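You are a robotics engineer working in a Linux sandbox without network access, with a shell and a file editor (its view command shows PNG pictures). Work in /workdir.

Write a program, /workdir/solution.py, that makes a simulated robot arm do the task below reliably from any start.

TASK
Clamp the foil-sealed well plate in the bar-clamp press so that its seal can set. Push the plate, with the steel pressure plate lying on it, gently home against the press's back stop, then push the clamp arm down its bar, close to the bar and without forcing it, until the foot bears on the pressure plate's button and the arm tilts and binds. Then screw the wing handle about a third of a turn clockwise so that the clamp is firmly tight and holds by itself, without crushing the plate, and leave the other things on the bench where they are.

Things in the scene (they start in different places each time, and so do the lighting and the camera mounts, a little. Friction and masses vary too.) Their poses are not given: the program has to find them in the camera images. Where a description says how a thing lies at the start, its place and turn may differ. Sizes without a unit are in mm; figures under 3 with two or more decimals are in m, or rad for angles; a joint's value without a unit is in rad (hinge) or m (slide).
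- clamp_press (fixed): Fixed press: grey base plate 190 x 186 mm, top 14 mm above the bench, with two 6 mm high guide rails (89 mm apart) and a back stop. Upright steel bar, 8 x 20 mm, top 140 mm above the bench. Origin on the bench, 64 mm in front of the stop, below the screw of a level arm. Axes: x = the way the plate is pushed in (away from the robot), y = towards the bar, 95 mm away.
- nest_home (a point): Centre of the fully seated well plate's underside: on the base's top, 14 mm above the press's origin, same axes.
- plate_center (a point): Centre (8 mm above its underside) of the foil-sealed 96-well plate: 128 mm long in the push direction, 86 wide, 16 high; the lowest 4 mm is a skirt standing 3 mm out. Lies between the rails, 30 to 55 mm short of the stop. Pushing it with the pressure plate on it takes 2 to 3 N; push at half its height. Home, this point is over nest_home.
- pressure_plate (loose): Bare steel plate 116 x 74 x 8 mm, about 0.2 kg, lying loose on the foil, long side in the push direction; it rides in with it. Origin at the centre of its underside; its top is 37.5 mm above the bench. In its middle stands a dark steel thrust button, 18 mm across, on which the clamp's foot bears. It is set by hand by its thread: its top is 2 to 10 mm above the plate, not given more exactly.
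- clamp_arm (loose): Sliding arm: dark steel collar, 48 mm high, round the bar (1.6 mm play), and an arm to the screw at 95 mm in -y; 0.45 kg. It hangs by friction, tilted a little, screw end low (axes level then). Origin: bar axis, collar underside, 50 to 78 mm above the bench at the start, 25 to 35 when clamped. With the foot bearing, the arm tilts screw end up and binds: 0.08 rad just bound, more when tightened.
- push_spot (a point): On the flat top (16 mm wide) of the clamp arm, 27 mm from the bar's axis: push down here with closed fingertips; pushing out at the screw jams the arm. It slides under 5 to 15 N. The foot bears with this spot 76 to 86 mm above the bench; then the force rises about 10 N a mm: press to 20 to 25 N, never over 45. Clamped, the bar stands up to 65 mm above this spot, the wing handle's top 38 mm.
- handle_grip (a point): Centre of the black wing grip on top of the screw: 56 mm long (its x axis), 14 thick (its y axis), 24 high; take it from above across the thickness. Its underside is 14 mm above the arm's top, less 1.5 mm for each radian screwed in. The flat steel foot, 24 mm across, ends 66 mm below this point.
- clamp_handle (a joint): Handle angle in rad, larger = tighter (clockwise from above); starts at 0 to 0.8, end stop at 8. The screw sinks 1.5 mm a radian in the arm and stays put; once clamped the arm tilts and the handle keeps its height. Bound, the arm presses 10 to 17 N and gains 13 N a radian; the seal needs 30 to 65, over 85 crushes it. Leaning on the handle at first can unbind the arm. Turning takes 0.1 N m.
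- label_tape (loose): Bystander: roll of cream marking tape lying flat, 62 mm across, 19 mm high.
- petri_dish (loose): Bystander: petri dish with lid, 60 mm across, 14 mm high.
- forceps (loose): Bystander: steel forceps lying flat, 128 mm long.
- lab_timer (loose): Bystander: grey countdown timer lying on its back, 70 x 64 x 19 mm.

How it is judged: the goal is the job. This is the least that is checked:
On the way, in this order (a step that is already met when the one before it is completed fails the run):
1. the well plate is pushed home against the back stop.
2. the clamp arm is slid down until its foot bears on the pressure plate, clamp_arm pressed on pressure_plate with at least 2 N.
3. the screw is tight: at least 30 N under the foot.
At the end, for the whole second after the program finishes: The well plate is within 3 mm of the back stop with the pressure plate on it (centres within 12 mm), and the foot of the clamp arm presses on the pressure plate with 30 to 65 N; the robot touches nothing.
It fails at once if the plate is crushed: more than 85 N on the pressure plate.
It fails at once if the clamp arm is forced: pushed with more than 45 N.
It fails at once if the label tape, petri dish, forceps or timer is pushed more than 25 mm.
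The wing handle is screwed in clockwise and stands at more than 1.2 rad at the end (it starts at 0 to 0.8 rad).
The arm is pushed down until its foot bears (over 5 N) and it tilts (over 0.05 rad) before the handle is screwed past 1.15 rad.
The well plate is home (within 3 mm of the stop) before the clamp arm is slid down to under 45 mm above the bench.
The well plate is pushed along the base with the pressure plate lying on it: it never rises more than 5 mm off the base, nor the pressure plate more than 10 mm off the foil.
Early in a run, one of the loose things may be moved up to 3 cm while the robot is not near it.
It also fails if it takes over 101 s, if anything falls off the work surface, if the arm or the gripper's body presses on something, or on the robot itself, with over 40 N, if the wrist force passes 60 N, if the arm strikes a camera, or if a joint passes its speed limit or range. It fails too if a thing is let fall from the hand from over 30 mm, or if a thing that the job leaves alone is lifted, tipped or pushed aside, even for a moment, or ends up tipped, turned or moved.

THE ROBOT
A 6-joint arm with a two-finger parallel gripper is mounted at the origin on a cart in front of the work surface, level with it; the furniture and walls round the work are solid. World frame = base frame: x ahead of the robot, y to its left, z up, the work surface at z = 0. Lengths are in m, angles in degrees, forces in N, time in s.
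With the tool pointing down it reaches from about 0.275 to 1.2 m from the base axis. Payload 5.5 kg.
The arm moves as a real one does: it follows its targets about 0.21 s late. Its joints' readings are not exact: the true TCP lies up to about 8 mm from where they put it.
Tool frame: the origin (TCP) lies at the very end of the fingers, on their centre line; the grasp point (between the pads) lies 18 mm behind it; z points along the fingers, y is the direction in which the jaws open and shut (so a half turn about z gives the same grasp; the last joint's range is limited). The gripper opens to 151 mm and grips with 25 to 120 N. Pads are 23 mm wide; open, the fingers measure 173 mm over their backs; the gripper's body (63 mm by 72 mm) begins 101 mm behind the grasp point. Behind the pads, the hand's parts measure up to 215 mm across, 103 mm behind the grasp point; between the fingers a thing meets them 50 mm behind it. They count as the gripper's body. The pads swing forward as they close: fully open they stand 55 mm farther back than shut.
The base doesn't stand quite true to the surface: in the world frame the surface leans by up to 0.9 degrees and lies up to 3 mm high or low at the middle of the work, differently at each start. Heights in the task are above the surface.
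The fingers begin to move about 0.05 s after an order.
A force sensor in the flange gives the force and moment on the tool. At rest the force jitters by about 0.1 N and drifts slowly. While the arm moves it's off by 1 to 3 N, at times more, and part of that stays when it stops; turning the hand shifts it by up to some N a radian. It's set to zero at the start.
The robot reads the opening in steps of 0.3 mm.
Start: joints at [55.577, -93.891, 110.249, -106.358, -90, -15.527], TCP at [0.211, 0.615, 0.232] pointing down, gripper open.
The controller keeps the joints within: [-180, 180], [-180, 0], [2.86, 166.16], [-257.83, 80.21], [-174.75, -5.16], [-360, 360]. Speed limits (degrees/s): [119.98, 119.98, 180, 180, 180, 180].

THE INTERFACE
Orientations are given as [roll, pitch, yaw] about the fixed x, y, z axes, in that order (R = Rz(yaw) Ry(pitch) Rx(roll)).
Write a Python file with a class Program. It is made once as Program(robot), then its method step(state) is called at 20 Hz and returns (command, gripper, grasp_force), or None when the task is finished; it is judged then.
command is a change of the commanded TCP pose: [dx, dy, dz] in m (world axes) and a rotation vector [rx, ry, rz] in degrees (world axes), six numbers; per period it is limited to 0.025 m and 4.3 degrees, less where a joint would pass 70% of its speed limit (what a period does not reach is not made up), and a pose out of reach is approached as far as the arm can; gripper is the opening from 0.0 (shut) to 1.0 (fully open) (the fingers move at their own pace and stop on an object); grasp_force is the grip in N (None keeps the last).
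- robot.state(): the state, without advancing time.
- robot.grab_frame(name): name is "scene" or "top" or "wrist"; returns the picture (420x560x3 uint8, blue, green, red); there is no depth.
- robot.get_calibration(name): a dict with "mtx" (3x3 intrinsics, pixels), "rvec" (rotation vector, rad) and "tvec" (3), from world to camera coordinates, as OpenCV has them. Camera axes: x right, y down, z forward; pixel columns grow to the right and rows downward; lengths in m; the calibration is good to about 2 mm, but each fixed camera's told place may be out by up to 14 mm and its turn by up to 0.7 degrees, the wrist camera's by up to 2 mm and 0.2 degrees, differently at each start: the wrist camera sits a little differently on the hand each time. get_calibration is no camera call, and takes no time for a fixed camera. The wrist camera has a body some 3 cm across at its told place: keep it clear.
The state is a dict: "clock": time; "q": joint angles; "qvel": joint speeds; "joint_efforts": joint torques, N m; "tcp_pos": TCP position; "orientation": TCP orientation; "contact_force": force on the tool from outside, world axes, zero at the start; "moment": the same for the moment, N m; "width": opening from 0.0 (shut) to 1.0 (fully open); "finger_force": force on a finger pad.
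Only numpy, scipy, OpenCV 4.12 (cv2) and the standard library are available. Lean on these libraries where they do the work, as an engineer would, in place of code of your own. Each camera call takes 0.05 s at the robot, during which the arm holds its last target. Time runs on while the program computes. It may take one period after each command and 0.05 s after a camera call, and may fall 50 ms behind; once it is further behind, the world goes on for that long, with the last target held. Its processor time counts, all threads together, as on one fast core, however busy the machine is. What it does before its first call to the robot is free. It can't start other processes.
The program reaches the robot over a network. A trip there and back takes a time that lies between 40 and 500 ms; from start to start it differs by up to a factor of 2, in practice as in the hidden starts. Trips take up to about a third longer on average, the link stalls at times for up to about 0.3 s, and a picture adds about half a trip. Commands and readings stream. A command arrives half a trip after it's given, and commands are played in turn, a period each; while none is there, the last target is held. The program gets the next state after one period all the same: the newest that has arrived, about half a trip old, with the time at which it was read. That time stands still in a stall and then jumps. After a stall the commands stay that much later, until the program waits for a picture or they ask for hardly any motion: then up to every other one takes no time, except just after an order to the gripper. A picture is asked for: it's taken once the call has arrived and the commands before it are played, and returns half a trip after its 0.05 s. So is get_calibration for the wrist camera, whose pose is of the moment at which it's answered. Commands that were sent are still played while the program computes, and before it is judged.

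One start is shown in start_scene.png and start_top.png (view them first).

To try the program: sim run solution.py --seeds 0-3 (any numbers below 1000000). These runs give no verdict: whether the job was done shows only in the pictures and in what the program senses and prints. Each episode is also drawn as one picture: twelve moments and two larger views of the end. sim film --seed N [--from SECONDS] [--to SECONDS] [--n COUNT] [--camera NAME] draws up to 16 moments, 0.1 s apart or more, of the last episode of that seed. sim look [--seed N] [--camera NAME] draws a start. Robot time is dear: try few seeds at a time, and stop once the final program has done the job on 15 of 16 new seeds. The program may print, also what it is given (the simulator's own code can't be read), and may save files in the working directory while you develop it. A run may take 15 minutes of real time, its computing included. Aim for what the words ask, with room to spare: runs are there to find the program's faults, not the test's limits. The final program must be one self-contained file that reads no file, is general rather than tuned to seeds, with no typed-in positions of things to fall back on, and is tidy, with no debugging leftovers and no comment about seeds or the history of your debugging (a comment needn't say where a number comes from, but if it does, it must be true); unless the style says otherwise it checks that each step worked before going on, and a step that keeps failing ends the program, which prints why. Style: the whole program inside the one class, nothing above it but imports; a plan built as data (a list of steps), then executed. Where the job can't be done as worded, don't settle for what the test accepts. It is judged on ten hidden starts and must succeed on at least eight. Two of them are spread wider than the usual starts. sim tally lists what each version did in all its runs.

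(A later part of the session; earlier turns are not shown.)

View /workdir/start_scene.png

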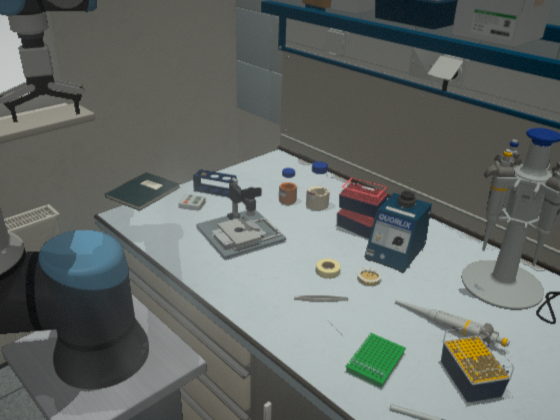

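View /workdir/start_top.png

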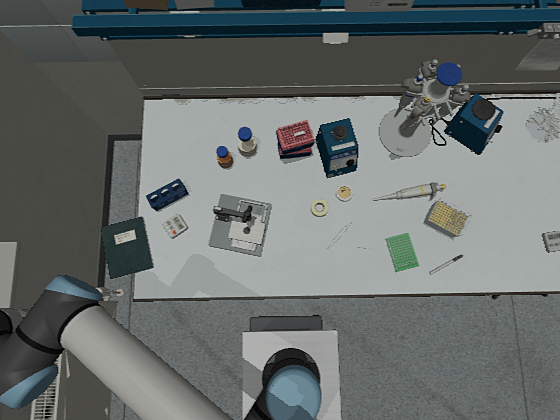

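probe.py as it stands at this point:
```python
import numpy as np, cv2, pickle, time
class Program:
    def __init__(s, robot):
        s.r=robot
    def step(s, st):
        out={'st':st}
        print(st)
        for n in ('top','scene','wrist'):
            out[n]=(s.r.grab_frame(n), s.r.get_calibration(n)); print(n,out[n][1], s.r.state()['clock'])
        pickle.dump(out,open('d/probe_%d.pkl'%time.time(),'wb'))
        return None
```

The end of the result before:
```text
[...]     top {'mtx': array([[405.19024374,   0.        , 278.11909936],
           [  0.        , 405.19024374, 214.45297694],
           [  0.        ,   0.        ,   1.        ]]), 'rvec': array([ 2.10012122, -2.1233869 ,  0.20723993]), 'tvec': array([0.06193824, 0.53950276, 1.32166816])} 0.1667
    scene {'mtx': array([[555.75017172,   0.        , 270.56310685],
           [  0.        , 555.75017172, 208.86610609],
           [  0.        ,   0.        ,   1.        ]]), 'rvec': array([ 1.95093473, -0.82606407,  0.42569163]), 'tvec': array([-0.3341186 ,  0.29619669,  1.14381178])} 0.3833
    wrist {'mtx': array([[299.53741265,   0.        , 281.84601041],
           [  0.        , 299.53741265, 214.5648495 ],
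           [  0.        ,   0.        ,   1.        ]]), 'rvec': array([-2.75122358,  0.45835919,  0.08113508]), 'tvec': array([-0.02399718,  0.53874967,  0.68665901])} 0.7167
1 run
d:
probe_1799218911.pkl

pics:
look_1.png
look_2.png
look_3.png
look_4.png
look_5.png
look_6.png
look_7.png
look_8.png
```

```bash
cd /workdir; cat > a.py <<'E'
import pickle,glob,numpy as np,cv2
from scipy.spatial.transform import Rotation as Ro
np.set_printoptions(precision=4,suppress=True)
o=pickle.load(open(glob.glob('d/probe*')[0],'rb'))
st=o['st'];Rt=Ro.from_euler('xyz',st['orientation'],degrees=True).as_matrix()
for n in ('top','scene','wrist'):
    c=o[n][1];R=cv2.Rodrigues(c['rvec'])[0];p=-R.T@c['tvec'];print(n,p,'\n',R.T)
print(Rt,Rt.T@(p-st['tcp_pos']),'\n',Rt.T@R.T)
im,c=o['top']
xs=np.arange(0.9,0.2,-0.001);ys=np.arange(0.6,-0.4,-0.001)
P=np.stack([*np.meshgrid(xs,ys,indexing='ij'),np.full((len(xs),len(ys)),0.014)],-1)
uv=cv2.projectPoints(P.reshape(-1,3),c['rvec'],c['tvec'],c['mtx'],None)[0].reshape(len(xs),len(ys),2).astype('f4')
cv2.imwrite('m.png',cv2.remap(im,uv[...,0],uv[...,1],cv2.INTER_CUBIC))
E
python3 a.py
```

View /workdir/m.png

```text
top [0.2633 0.0481 1.4036] 
 [[-0.0102 -0.9795  0.2011]
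 [-0.9999  0.0116  0.0057]
 [-0.0079 -0.201  -0.9796]]
scene [-0.3313 -0.8606  0.8107] 
 [[ 0.7122 -0.3735  0.5944]
 [-0.7008 -0.329   0.6329]
 [-0.0408 -0.8673 -0.4961]]
wrist [0.2635 0.6965 0.4559] 
 [[ 0.946  -0.304  -0.1121]
 [-0.324  -0.8866 -0.33  ]
 [ 0.0009  0.3485 -0.9373]]
[[ 0.3238  0.9461  0.    ]
 [ 0.9461 -0.3238 -0.    ]
 [ 0.      0.     -1.    ]] [ 0.0943  0.0237 -0.2238] 
 [[-0.0002 -0.9373 -0.3485]
 [ 1.     -0.0005  0.0008]
 [-0.0009 -0.3485  0.9373]]
```

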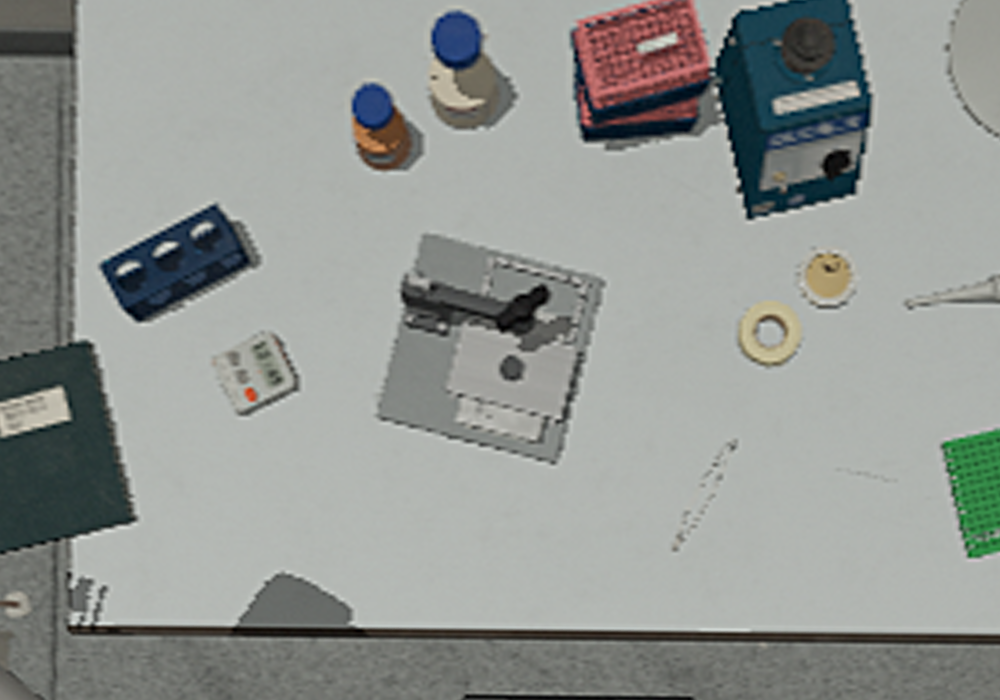

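```bash
cd /workdir; cat > probe.py <<'E'
import numpy as np, cv2, pickle, time
from scipy.spatial.transform import Rotation as Ro
class Program:
    def __init__(s, robot):
        s.r=robot; s.g=None; s.out=[]; s.grip=1.0; s.log=[]
    def step(s, st):
        s.st=st; s.log.append(st)
        if s.g is None:
            s.p=st['tcp_pos'].copy(); s.R=Ro.from_euler('xyz',st['orientation'],degrees=True); s.g=s.run()
        try: c=next(s.g)
        except StopIteration:
            pickle.dump((s.out,s.log),open('d/ex0.pkl','wb')); return None
        return c,s.grip,40
    def move(s,p,R,v=0.25,w=60):
        dp=p-s.p; dr=(R*s.R.inv()).as_rotvec(degrees=True)
        n=int(max(np.linalg.norm(dp)/v,np.linalg.norm(dr)/w,0.4)*20*1.5)
        u=np.linspace(0,1,n+1); u=np.diff(u*u*(3-2*u))
        for k in u: yield np.r_[dp*k,dr*k]
        s.p=p;s.R=R
        for k in range(16): yield np.zeros(6)
    def snap(s,n='wrist'):
        s.out.append((n,s.r.grab_frame(n),s.r.get_calibration(n),s.r.state()))
        print(len(s.out)-1,s.out[-1][3]['clock'],s.out[-1][3]['tcp_pos']-s.p,s.out[-1][3]['contact_force'],s.out[-1][3]['q'].round())
    def run(s):
        s.snap('top')
        O=np.array([0.575,0.075,0]);P=Ro.from_euler('z',-14,degrees=True)
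        off=np.array([0.0943,0.0237,-0.2238])
        def view(yaw,tilt,dist,tgt=(-0.02,0.03,0.06)):
            R=P*Ro.from_euler('z',yaw,degrees=True)*Ro.from_euler('y',tilt,degrees=True)*Ro.from_euler('x',180,degrees=True)
            d=R.apply([-np.sin(0.1),0,np.cos(0.1)])
            cam=O+P.apply(tgt)-d*dist
            p=cam-R.apply(off); print(yaw,tilt,p)
            return p,R
        for a in [(90,0,0.34),(90,25,0.36),(135,25,0.36),(180,25,0.36),(180,0,0.34),(180,40,0.33),(225,30,0.36),(270,30,0.36),(270,0,0.34)]:
            yield from s.move(*view(*a)); s.snap()
        s.grip=0
        for k in range(50): yield np.zeros(6)
        s.snap(); s.snap('scene')
        yield from s.move(*view(180,0,0.36)); s.snap(); s.snap('scene')
        s.grip=0.3
        for k in range(30): yield np.zeros(6)
        s.snap(); s.snap('scene')
E
sim run probe.py --seeds 0; python3 -c "
import pickle,cv2,numpy as np
o,l=pickle.load(open('d/ex0.pkl','rb'))
im=[x[1] for x in o[1:]];im+=[im[0]*0]*(15-len(im))
cv2.imwrite('m.png',np.vstack([np.hstack(im[i:i+3]) for i in range(0,15,3)]))"
```

View /workdir/m.png

```text
seed 0: ran (32.21 s)
  peaks (forces smoothed over 0.04 s; joint_speed as a share of its limit): {'wrist_N': 2.18, 'joint_speed': 0.46}
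  printed:
    0 0.1667 [2.83881590e-07 3.98361490e-06 2.00997029e-06] [0.11845479 0.03722235 0.03086355] [  56.  -94.  110. -106.  -90.  -16.]
    90 0 [0.52525414 0.05611707 0.17450142]
    1 5.175 [8.17050392e-07 1.71477769e-06 2.57572200e-06] [-1.17510434  0.29742148 -0.2639979 ] [ -13. -105.  125. -110.  -90.  -89.]
    90 25 [0.54080127 0.11847319 0.20647311]
    2 6.9 [-2.01110637e-06 -1.49917467e-06 -4.03639844e-06] [-1.32907486 -1.18008529 -3.6334082 ] [  10.  -93.  113. -100. -113.  -64.]
    135 25 [0.54052389 0.10009109 0.20647311]
    3 9.1417 [1.60595387e-06 2.64786297e-06 9.83479944e-07] [-6.79403474 -2.44459983 -3.61473262] [   9. -105.  128. -123. -113. -114.]
    180 25 [0.55332586 0.08689684 0.20647311]
    4 11.3917 [-1.02882642e-06 -3.17620891e-07 -2.08169058e-07] [-9.67788927 -7.95335081 -3.62937665] [  -7. -116.  138. -137.  -93. -174.]
    180 0 [0.61568198 0.07134971 0.17450142]
    5 13.125 [-4.25964572e-06  4.25060953e-06  9.37629812e-07] [-10.54579741  -7.66668145  -0.01714216] [ -10.  -95.  117. -112.  -90. -176.]
    180 40 [0.53751464 0.09083902 0.17952922]
    6 15.2833 [2.75536224e-06 1.10751316e-06 3.53526322e-07] [-7.70928172 -8.4882901  -5.83742107] [  -4. -119.  152. -162.  -96. -173.]
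    225 30 [0.56077814 0.08005215 0.2055751 ]
    7 17.575 [1.20803173e-06 1.46974826e-06 6.55176611e-07] [ -7.45844167 -13.73656394  -4.62063709] [ -30. -120.  140. -126.  -64. -237.]
    270 30 [0.58181745 0.08704909 0.2055751 ]
    8 19.85 [-7.13022510e-08  1.69389581e-06  4.50499506e-07] [ -2.39295943 -15.91000403  -4.53782007] [ -30. -103.  124. -102.  -61. -288.]
    270 0 [0.60044934 0.16177755 0.17450142]
    9 21.6833 [-4.88931358e-07 -1.18883214e-06  1.26349642e-06] [ -2.67490693 -17.52110106  -0.14823712] [  -1.  -95.  117. -112.  -90. -257.]
    10 24.675 [1.98174270e-06 4.55253712e-06 2.41815682e-06] [ -2.432831   -17.61351974   0.12677986] [  -1.  -95.  117. -112.  -90. -257.]
    11 24.875 [4.81655347e-07 8.98574163e-07 5.63542709e-07] [ -2.80373386 -17.56162345   0.0649974 ] [  -1.  -95.  117. -112.  -90. -257.]
    180 0 [0.61374462 0.07183275 0.1944015 ]
    12 28.3167 [9.75285700e-07 3.45012558e-06 2.15252627e-06] [-11.10246937  -7.31020962  -0.3356782 ] [ -10.  -96.  116. -110.  -90. -176.]
    13 28.7333 [2.11356174e-06 1.11602666e-06 3.26959610e-06] [-10.92962619  -7.34656946  -0.29571925] [ -10.  -96.  116. -110.  -90. -176.]
    14 30.65 [7.61965644e-07 1.81076968e-06 1.54922736e-07] [-10.76660227  -7.30812789  -0.09918533] [ -10.  -96.  116. -110.  -90. -176.]
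    15 30.85 [4.75332266e-07 2.39721415e-06 3.66738487e-07] [-10.73567999  -7.36370655  -0.1652985 ] [ -10.  -96.  116. -110.  -90. -176.]
seed 0 drawn, picture: /workdir/pics/film_2_0.png
1 run
```

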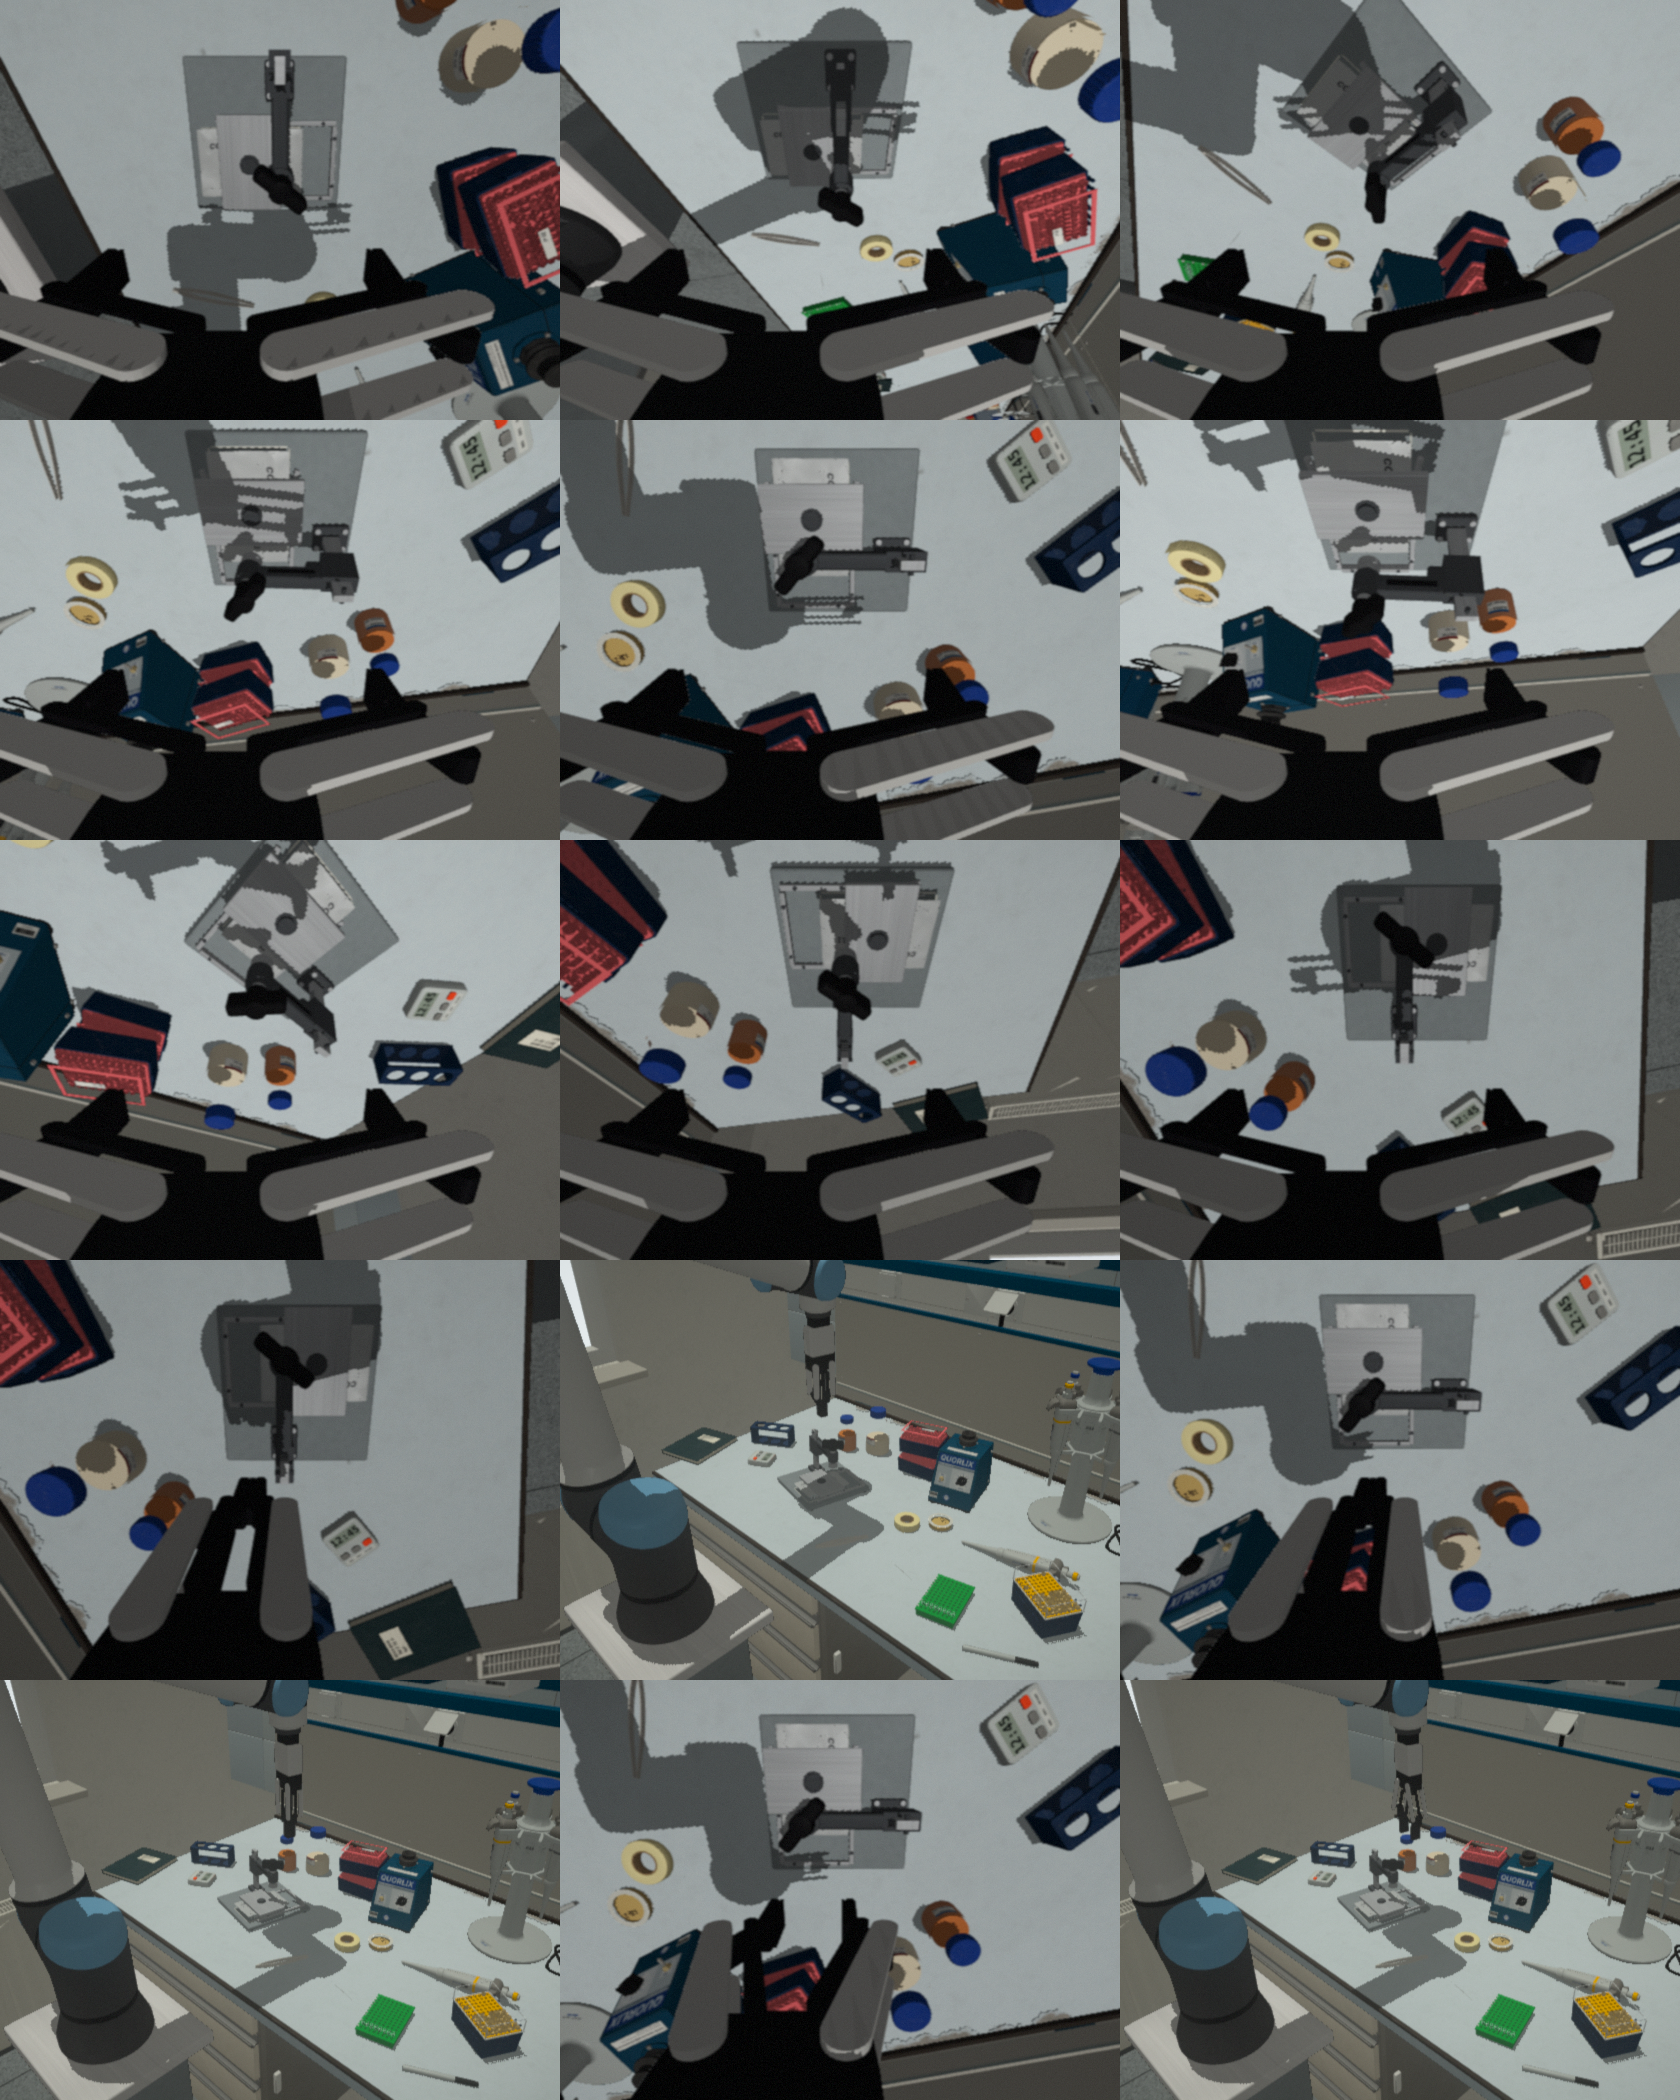

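```bash
cd /workdir; cat > a.py <<'E'
import pickle,glob,numpy as np,cv2
from scipy.spatial.transform import Rotation as Ro
np.set_printoptions(precision=4,suppress=True)
o,l=pickle.load(open('d/ex0.pkl','rb'))
for n,im,c,st in o:
    if n!='wrist':continue
    Rt=Ro.from_euler('xyz',st['orientation'],degrees=True).as_matrix()
    R=cv2.Rodrigues(c['rvec'])[0];p=-R.T@c['tvec'];print(Rt.T@(p-st['tcp_pos']),Ro.from_matrix(Rt.T@R.T).as_euler('xyz',degrees=True),st['contact_force'],st['moment'],st['width'])
def z(i,x,y):
    a=o[i][1][y:y+210,x:x+220].astype('f4')/255
    return (cv2.resize(a**0.6,None,fx=4,fy=4,interpolation=cv2.INTER_CUBIC).clip(0,1)*255).astype('u1')
cv2.imwrite('m.png',np.vstack([np.hstack([z(1,160,25),z(5,170,10)]),np.hstack([z(6,170,0),z(7,55+0,0) if 0 else z(7,180,10)])]))
im=[cv2.imread(f'pics/look_{i}.png') for i in range(1,7)]+[cv2.imread('start_top.png')]
cv2.imwrite('m2.png',np.vstack([np.hstack([cv2.resize(i[150:270,190:310],None,fx=4,fy=4,interpolation=cv2.INTER_CUBIC) for i in r]) for r in (im[:4],im[4:]+im[:1])]))
E
python3 a.py
```

View /workdir/m.png

View /workdir/m2.png

```text
[ 0.0943  0.0237 -0.2238] [-20.3976   0.0531  90.0119] [-1.1751  0.2974 -0.264 ] [0.0208 0.0584 0.0001] 0.9993103448275864
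[ 0.0943  0.0237 -0.2238] [-20.3976   0.0534  90.0119] [-1.3291 -1.1801 -3.6334] [ 1.2938 -0.3079 -0.0076] 0.9993103448275864
[ 0.0943  0.0237 -0.2238] [-20.3976   0.0532  90.0119] [-6.794  -2.4446 -3.6147] [ 1.1089  0.9092 -0.0926] 0.9993103448275864
[ 0.0943  0.0237 -0.2238] [-20.3976   0.0533  90.0119] [-9.6779 -7.9534 -3.6294] [ 0.1196  1.6449 -0.1787] 0.9993103448275864
[ 0.0943  0.0237 -0.2238] [-20.3978   0.0534  90.012 ] [-10.5458  -7.6667  -0.0171] [-0.2539  0.3793 -0.0526] 0.9993103448275864
[ 0.0943  0.0237 -0.2238] [-20.3974   0.0534  90.0119] [-7.7093 -8.4883 -5.8374] [ 0.3198  2.2817 -0.2347] 0.9993103448275864
[ 0.0943  0.0237 -0.2238] [-20.3975   0.0533  90.0119] [ -7.4584 -13.7366  -4.6206] [-1.2191  1.667  -0.2293] 0.9993103448275864
[ 0.0943  0.0237 -0.2238] [-20.3976   0.0532  90.0119] [ -2.393  -15.91    -4.5378] [-2.0535  0.5199 -0.1793] 0.9993103448275864
[ 0.0943  0.0237 -0.2238] [-20.3976   0.0533  90.0121] [ -2.6749 -17.5211  -0.1482] [-0.5979  0.1097 -0.1607] 0.9993103448275864
[ 0.0943  0.0237 -0.2238] [-20.3973   0.0535  90.012 ] [ -2.4328 -17.6135   0.1268] [-0.5941  0.1124 -0.1632] 0.0
[ 0.0943  0.0237 -0.2238] [-20.3973   0.0534  90.012 ] [-11.1025  -7.3102  -0.3357] [-0.2506  0.3925 -0.0544] 0.0
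[ 0.0943  0.0237 -0.2238] [-20.3976   0.0533  90.0118] [-10.7666  -7.3081  -0.0992] [-0.2454  0.3911 -0.0515] 0.3005172413793104
```

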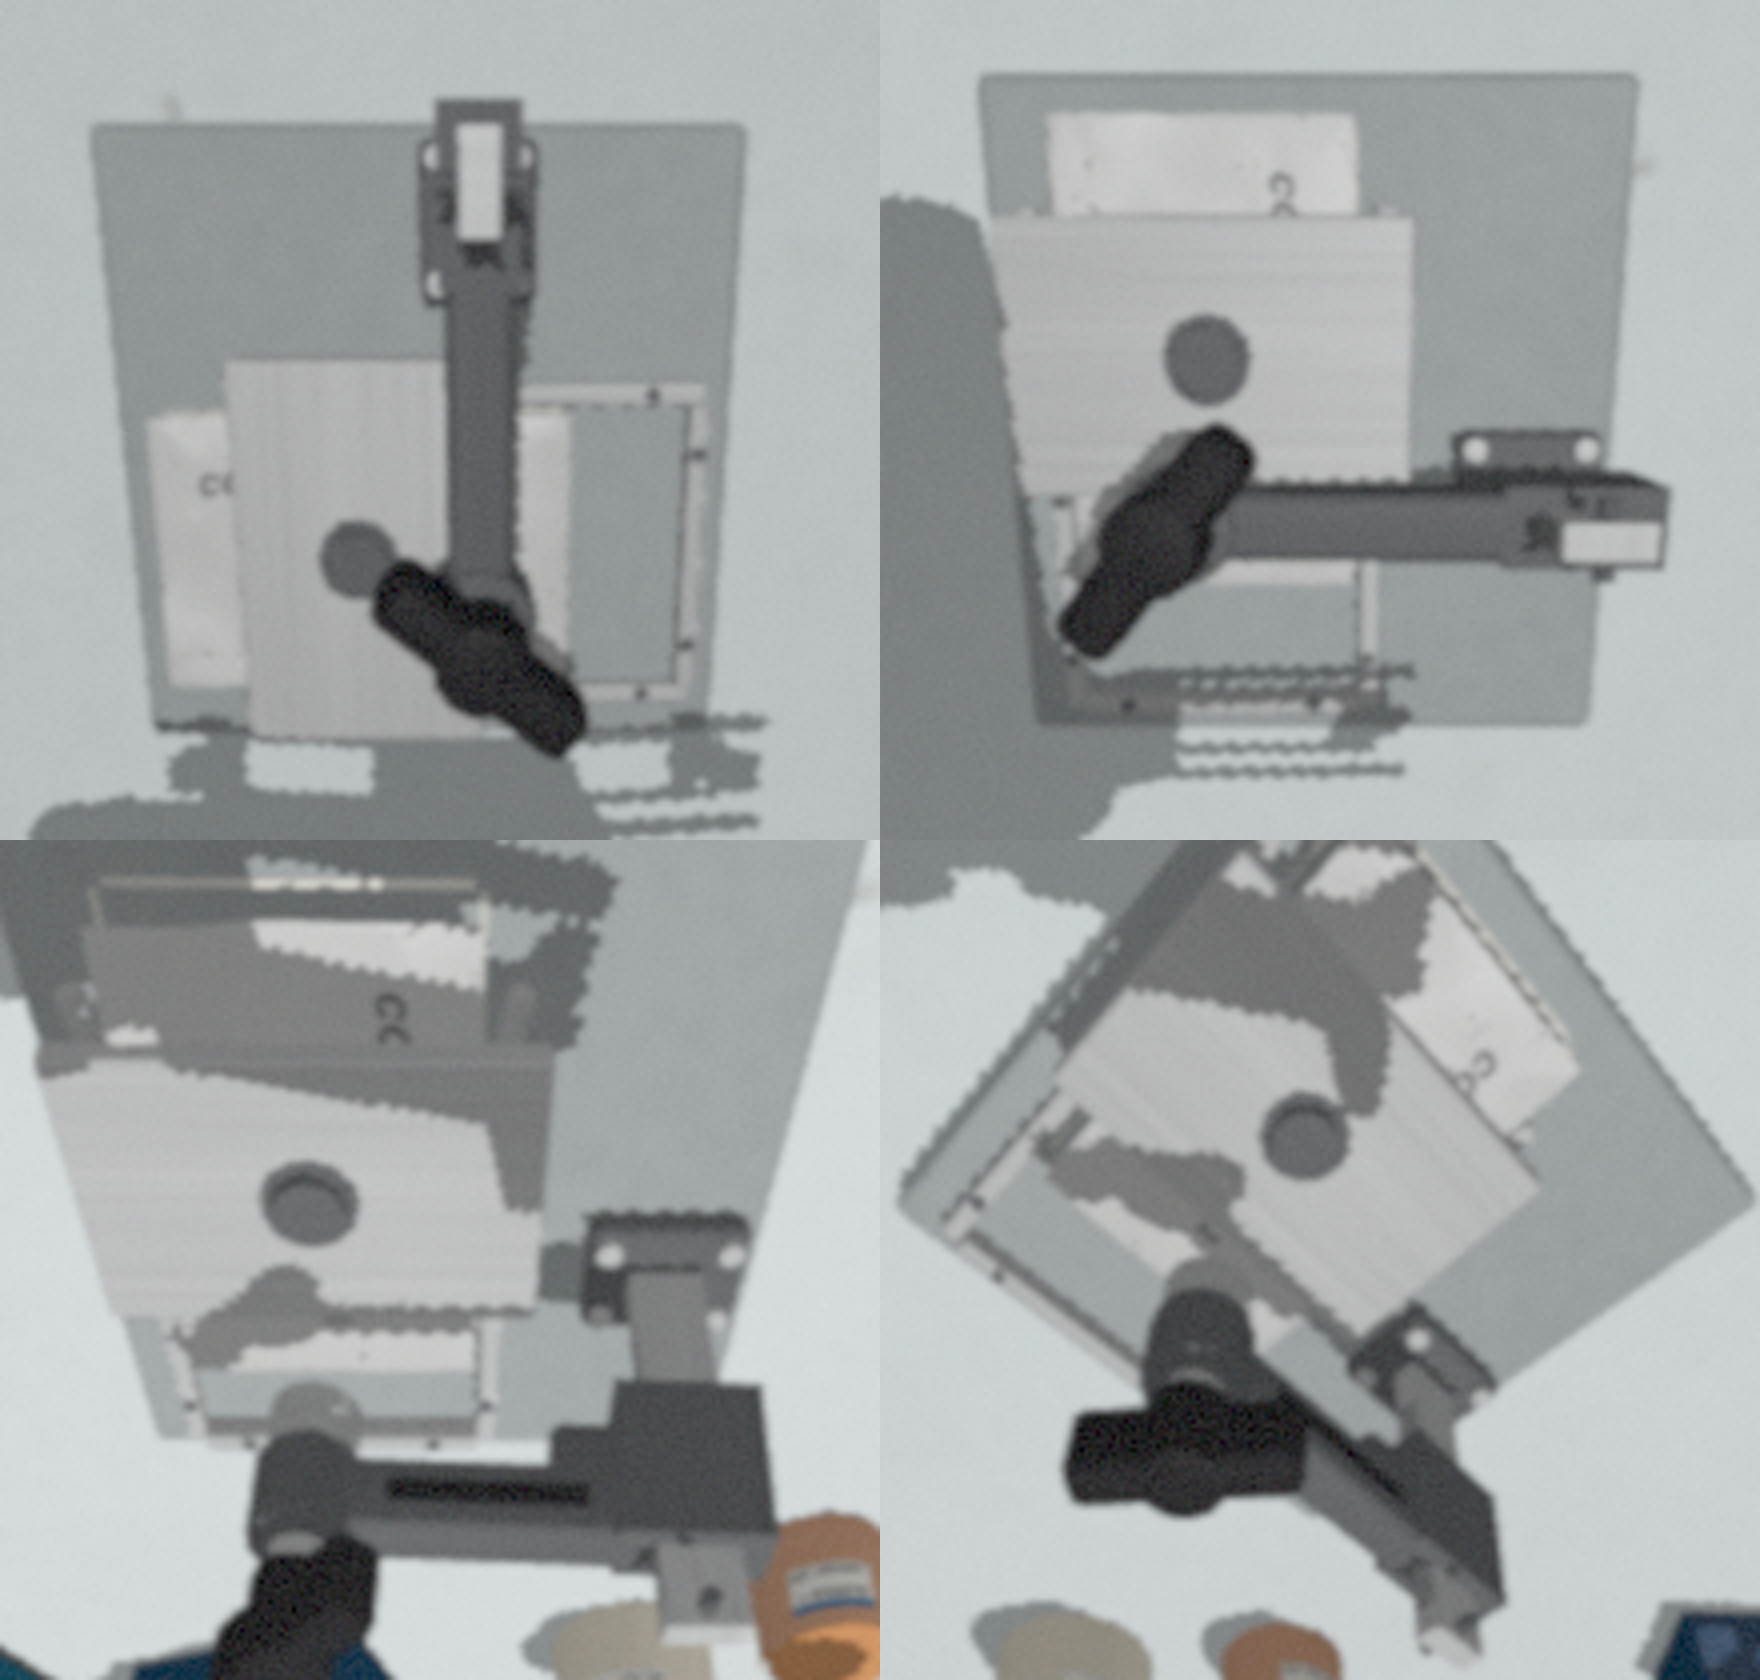

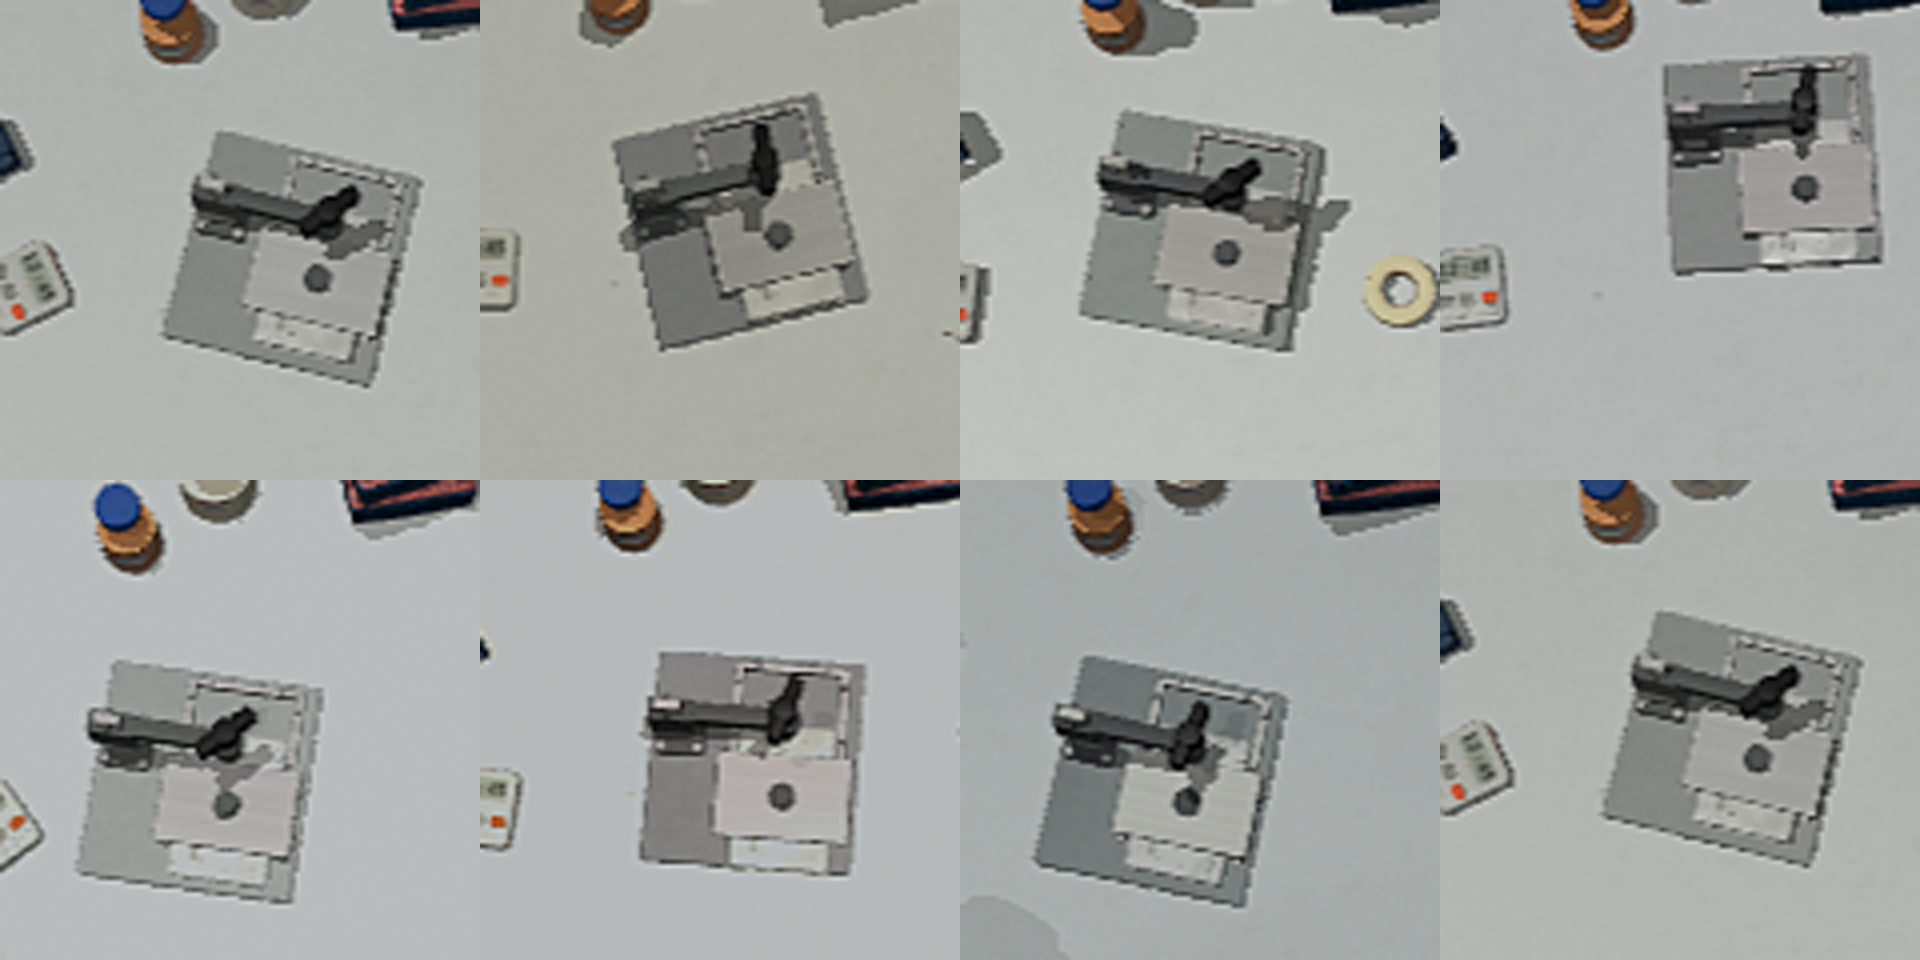

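```bash
cd /workdir; cat > lib.py <<'E'
import pickle,numpy as np,cv2
from scipy.spatial.transform import Rotation as Ro
from scipy.optimize import least_squares
from scipy.ndimage import map_coordinates as mc
np.set_printoptions(precision=4,suppress=True,linewidth=160)
def proj(c,P):
    R=cv2.Rodrigues(c['rvec'])[0];X=P@R.T+c['tvec'];u=X@c['mtx'].T;return u[...,:2]/u[...,2:]
def cpos(c):
    R=cv2.Rodrigues(c['rvec'])[0];return -R.T@c['tvec']
def W(p,P): return Ro.from_rotvec(p[3:6]).apply(P.reshape(-1,3)).reshape(P.shape)+p[:3]
E
cat > a.py <<'E'
from lib import *
o,l=pickle.load(open('d/ex0.pkl','rb'))
def fit(im,c,p,free):
    g=np.log(cv2.GaussianBlur(im.astype('f4').mean(2),(0,0),0.7)+8)
    g=im.astype('f4').mean(2)
    for rng in (10,5,3,2):
        P=[];N=[]
        cam=Ro.from_rotvec(p[3:]).inv().apply(cpos(c)-p[:3])
        for n,h,w in (((1,0),.095,.093),((-1,0),.095,.093),((0,1),.093,.095),((0,-1),.093,.095)):
            n=np.array([*n,0.]);t=np.array([-n[1],n[0],0]);z=0 if cam@n>h else .014
            for s in np.linspace(-w*.9,w*.9,40):P.append(n*h+t*s+[0,0,z]);N.append(t)
        P=np.array(P);N=np.array(N);u=proj(c,W(p,P));t=proj(c,W(p,P+N*1e-3))-u;t/=np.linalg.norm(t,axis=1)[:,None];n=np.c_[-t[:,1],t[:,0]]
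        s=np.arange(-rng,rng+.01,.1);q=u[:,None]+n[:,None]*s[:,None]
        f=lambda q:mc(g,[q[...,1],q[...,0]],order=3)
        d=f(q+n[:,None]*.7)-f(q-n[:,None]*.7);k=d.argmax(1);ok=(d.max(1)>6)&(k>0)&(k<len(s)-1)&(u[:,1]>2)
        m=q[np.arange(len(q)),k]
        def res(x):
            pp=p.copy();pp[free]=x;return (((proj(c,W(pp,P))-m)*n).sum(1))[ok]
        r=least_squares(res,p[free],loss='cauchy',f_scale=rng/8,x_scale=1e-3);p=p.copy();p[free]=r.x
    return p,ok.sum(),np.median(abs(r.fun))
ps={}
for i in (1,2,3,4,5,6,7,8,9,12):
    p0=np.array([.55,.108,0,0,0,-.245])
    p,n,e=fit(o[i][1],o[i][2],p0,[0,1,2,5]);print(i,p,n,e);ps[i]=p
    p,n,e=fit(o[i][1],o[i][2],p,[0,1,2,3,4,5]);print('   ',p,n,e)
pickle.dump(ps,open('d/ps.pkl','wb'))
def ortho(i,z):
    xs=np.arange(.11,-.11,-.00025);ys=np.arange(.11,-.11,-.00025)
    P=np.stack([*np.meshgrid(xs,ys,indexing='ij'),np.full((len(xs),len(ys)),z)],-1)
    uv=proj(o[i][2],W(ps[i],P)).astype('f4');a=cv2.remap(o[i][1],uv[...,0],uv[...,1],cv2.INTER_CUBIC)
    a=((a/255)**.6*255).astype('u1')
    for k in range(-100,101,20):
        v=440-k*4;a[v,::6]=(0,0,255);a[::6,v]=(0,0,255);cv2.putText(a,str(k),(0,v),0,.5,(255,0,0));cv2.putText(a,str(k),(v,12),0,.5,(255,0,0))
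    return a
cv2.imwrite('m.png',np.vstack([np.hstack([ortho(1,.02),ortho(5,.02)]),np.hstack([ortho(1,.14),ortho(5,.14)])]))
E
python3 a.py
```

View /workdir/m.png

```text
1 [ 0.5418  0.1068 -0.003   0.      0.     -0.2437] 128 0.12951264832632753
    [ 0.5418  0.1068 -0.0033  0.0094  0.007  -0.2432] 128 0.11919588626876246
2 [ 0.5421  0.1036 -0.0028  0.      0.     -0.2414] 135 0.1812223616830383
    [ 0.5422  0.1038 -0.0032  0.0162  0.0098 -0.2436] 134 0.16930437375440274
3 [ 0.5436  0.1051 -0.0034  0.      0.     -0.2436] 121 0.11065184221480394
    [ 0.5416  0.1076  0.0068  0.0698  0.1482 -0.2655] 108 0.24245422249479656
4 [ 0.5449  0.1075 -0.003   0.      0.     -0.2452] 122 0.22314728285080776
    [ 0.5448  0.1072 -0.0002  0.0665 -0.0343 -0.235 ] 138 0.26405818574704143
5 [ 0.5439  0.108  -0.003   0.      0.     -0.2443] 138 0.09932307803184715
    [ 0.5439  0.1079 -0.003   0.007   0.006  -0.2446] 140 0.0926994326889514
6 [ 0.542   0.1083 -0.0033  0.      0.     -0.2499] 79 0.20662053625033847
    [ 0.5432  0.1077 -0.0031  0.0163  0.0101 -0.2486] 79 0.17267187781673715
7 [ 0.5432  0.1096 -0.0027  0.      0.     -0.2548] 116 0.2218173136486405
    [ 0.5441  0.1104 -0.0102  0.099   0.0177 -0.2359] 101 0.1997963633574847
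8 [ 0.5417  0.1098 -0.0024  0.      0.     -0.2439] 150 0.25507098598974975
    [ 0.5419  0.1101 -0.0024  0.0165 -0.0012 -0.2449] 153 0.17913070304386022
9 [ 0.5427  0.1099 -0.0028  0.      0.     -0.2437] 147 0.1101502821745465
    [ 0.5427  0.1098 -0.0029  0.0074  0.0015 -0.2435] 147 0.11643234512990393
12 [ 0.5438  0.1079 -0.0035  0.      0.     -0.2434] 141 0.10628249612965172
    [ 0.5439  0.1079 -0.0032 -0.0047  0.0166 -0.2431] 142 0.09499070674129556
```

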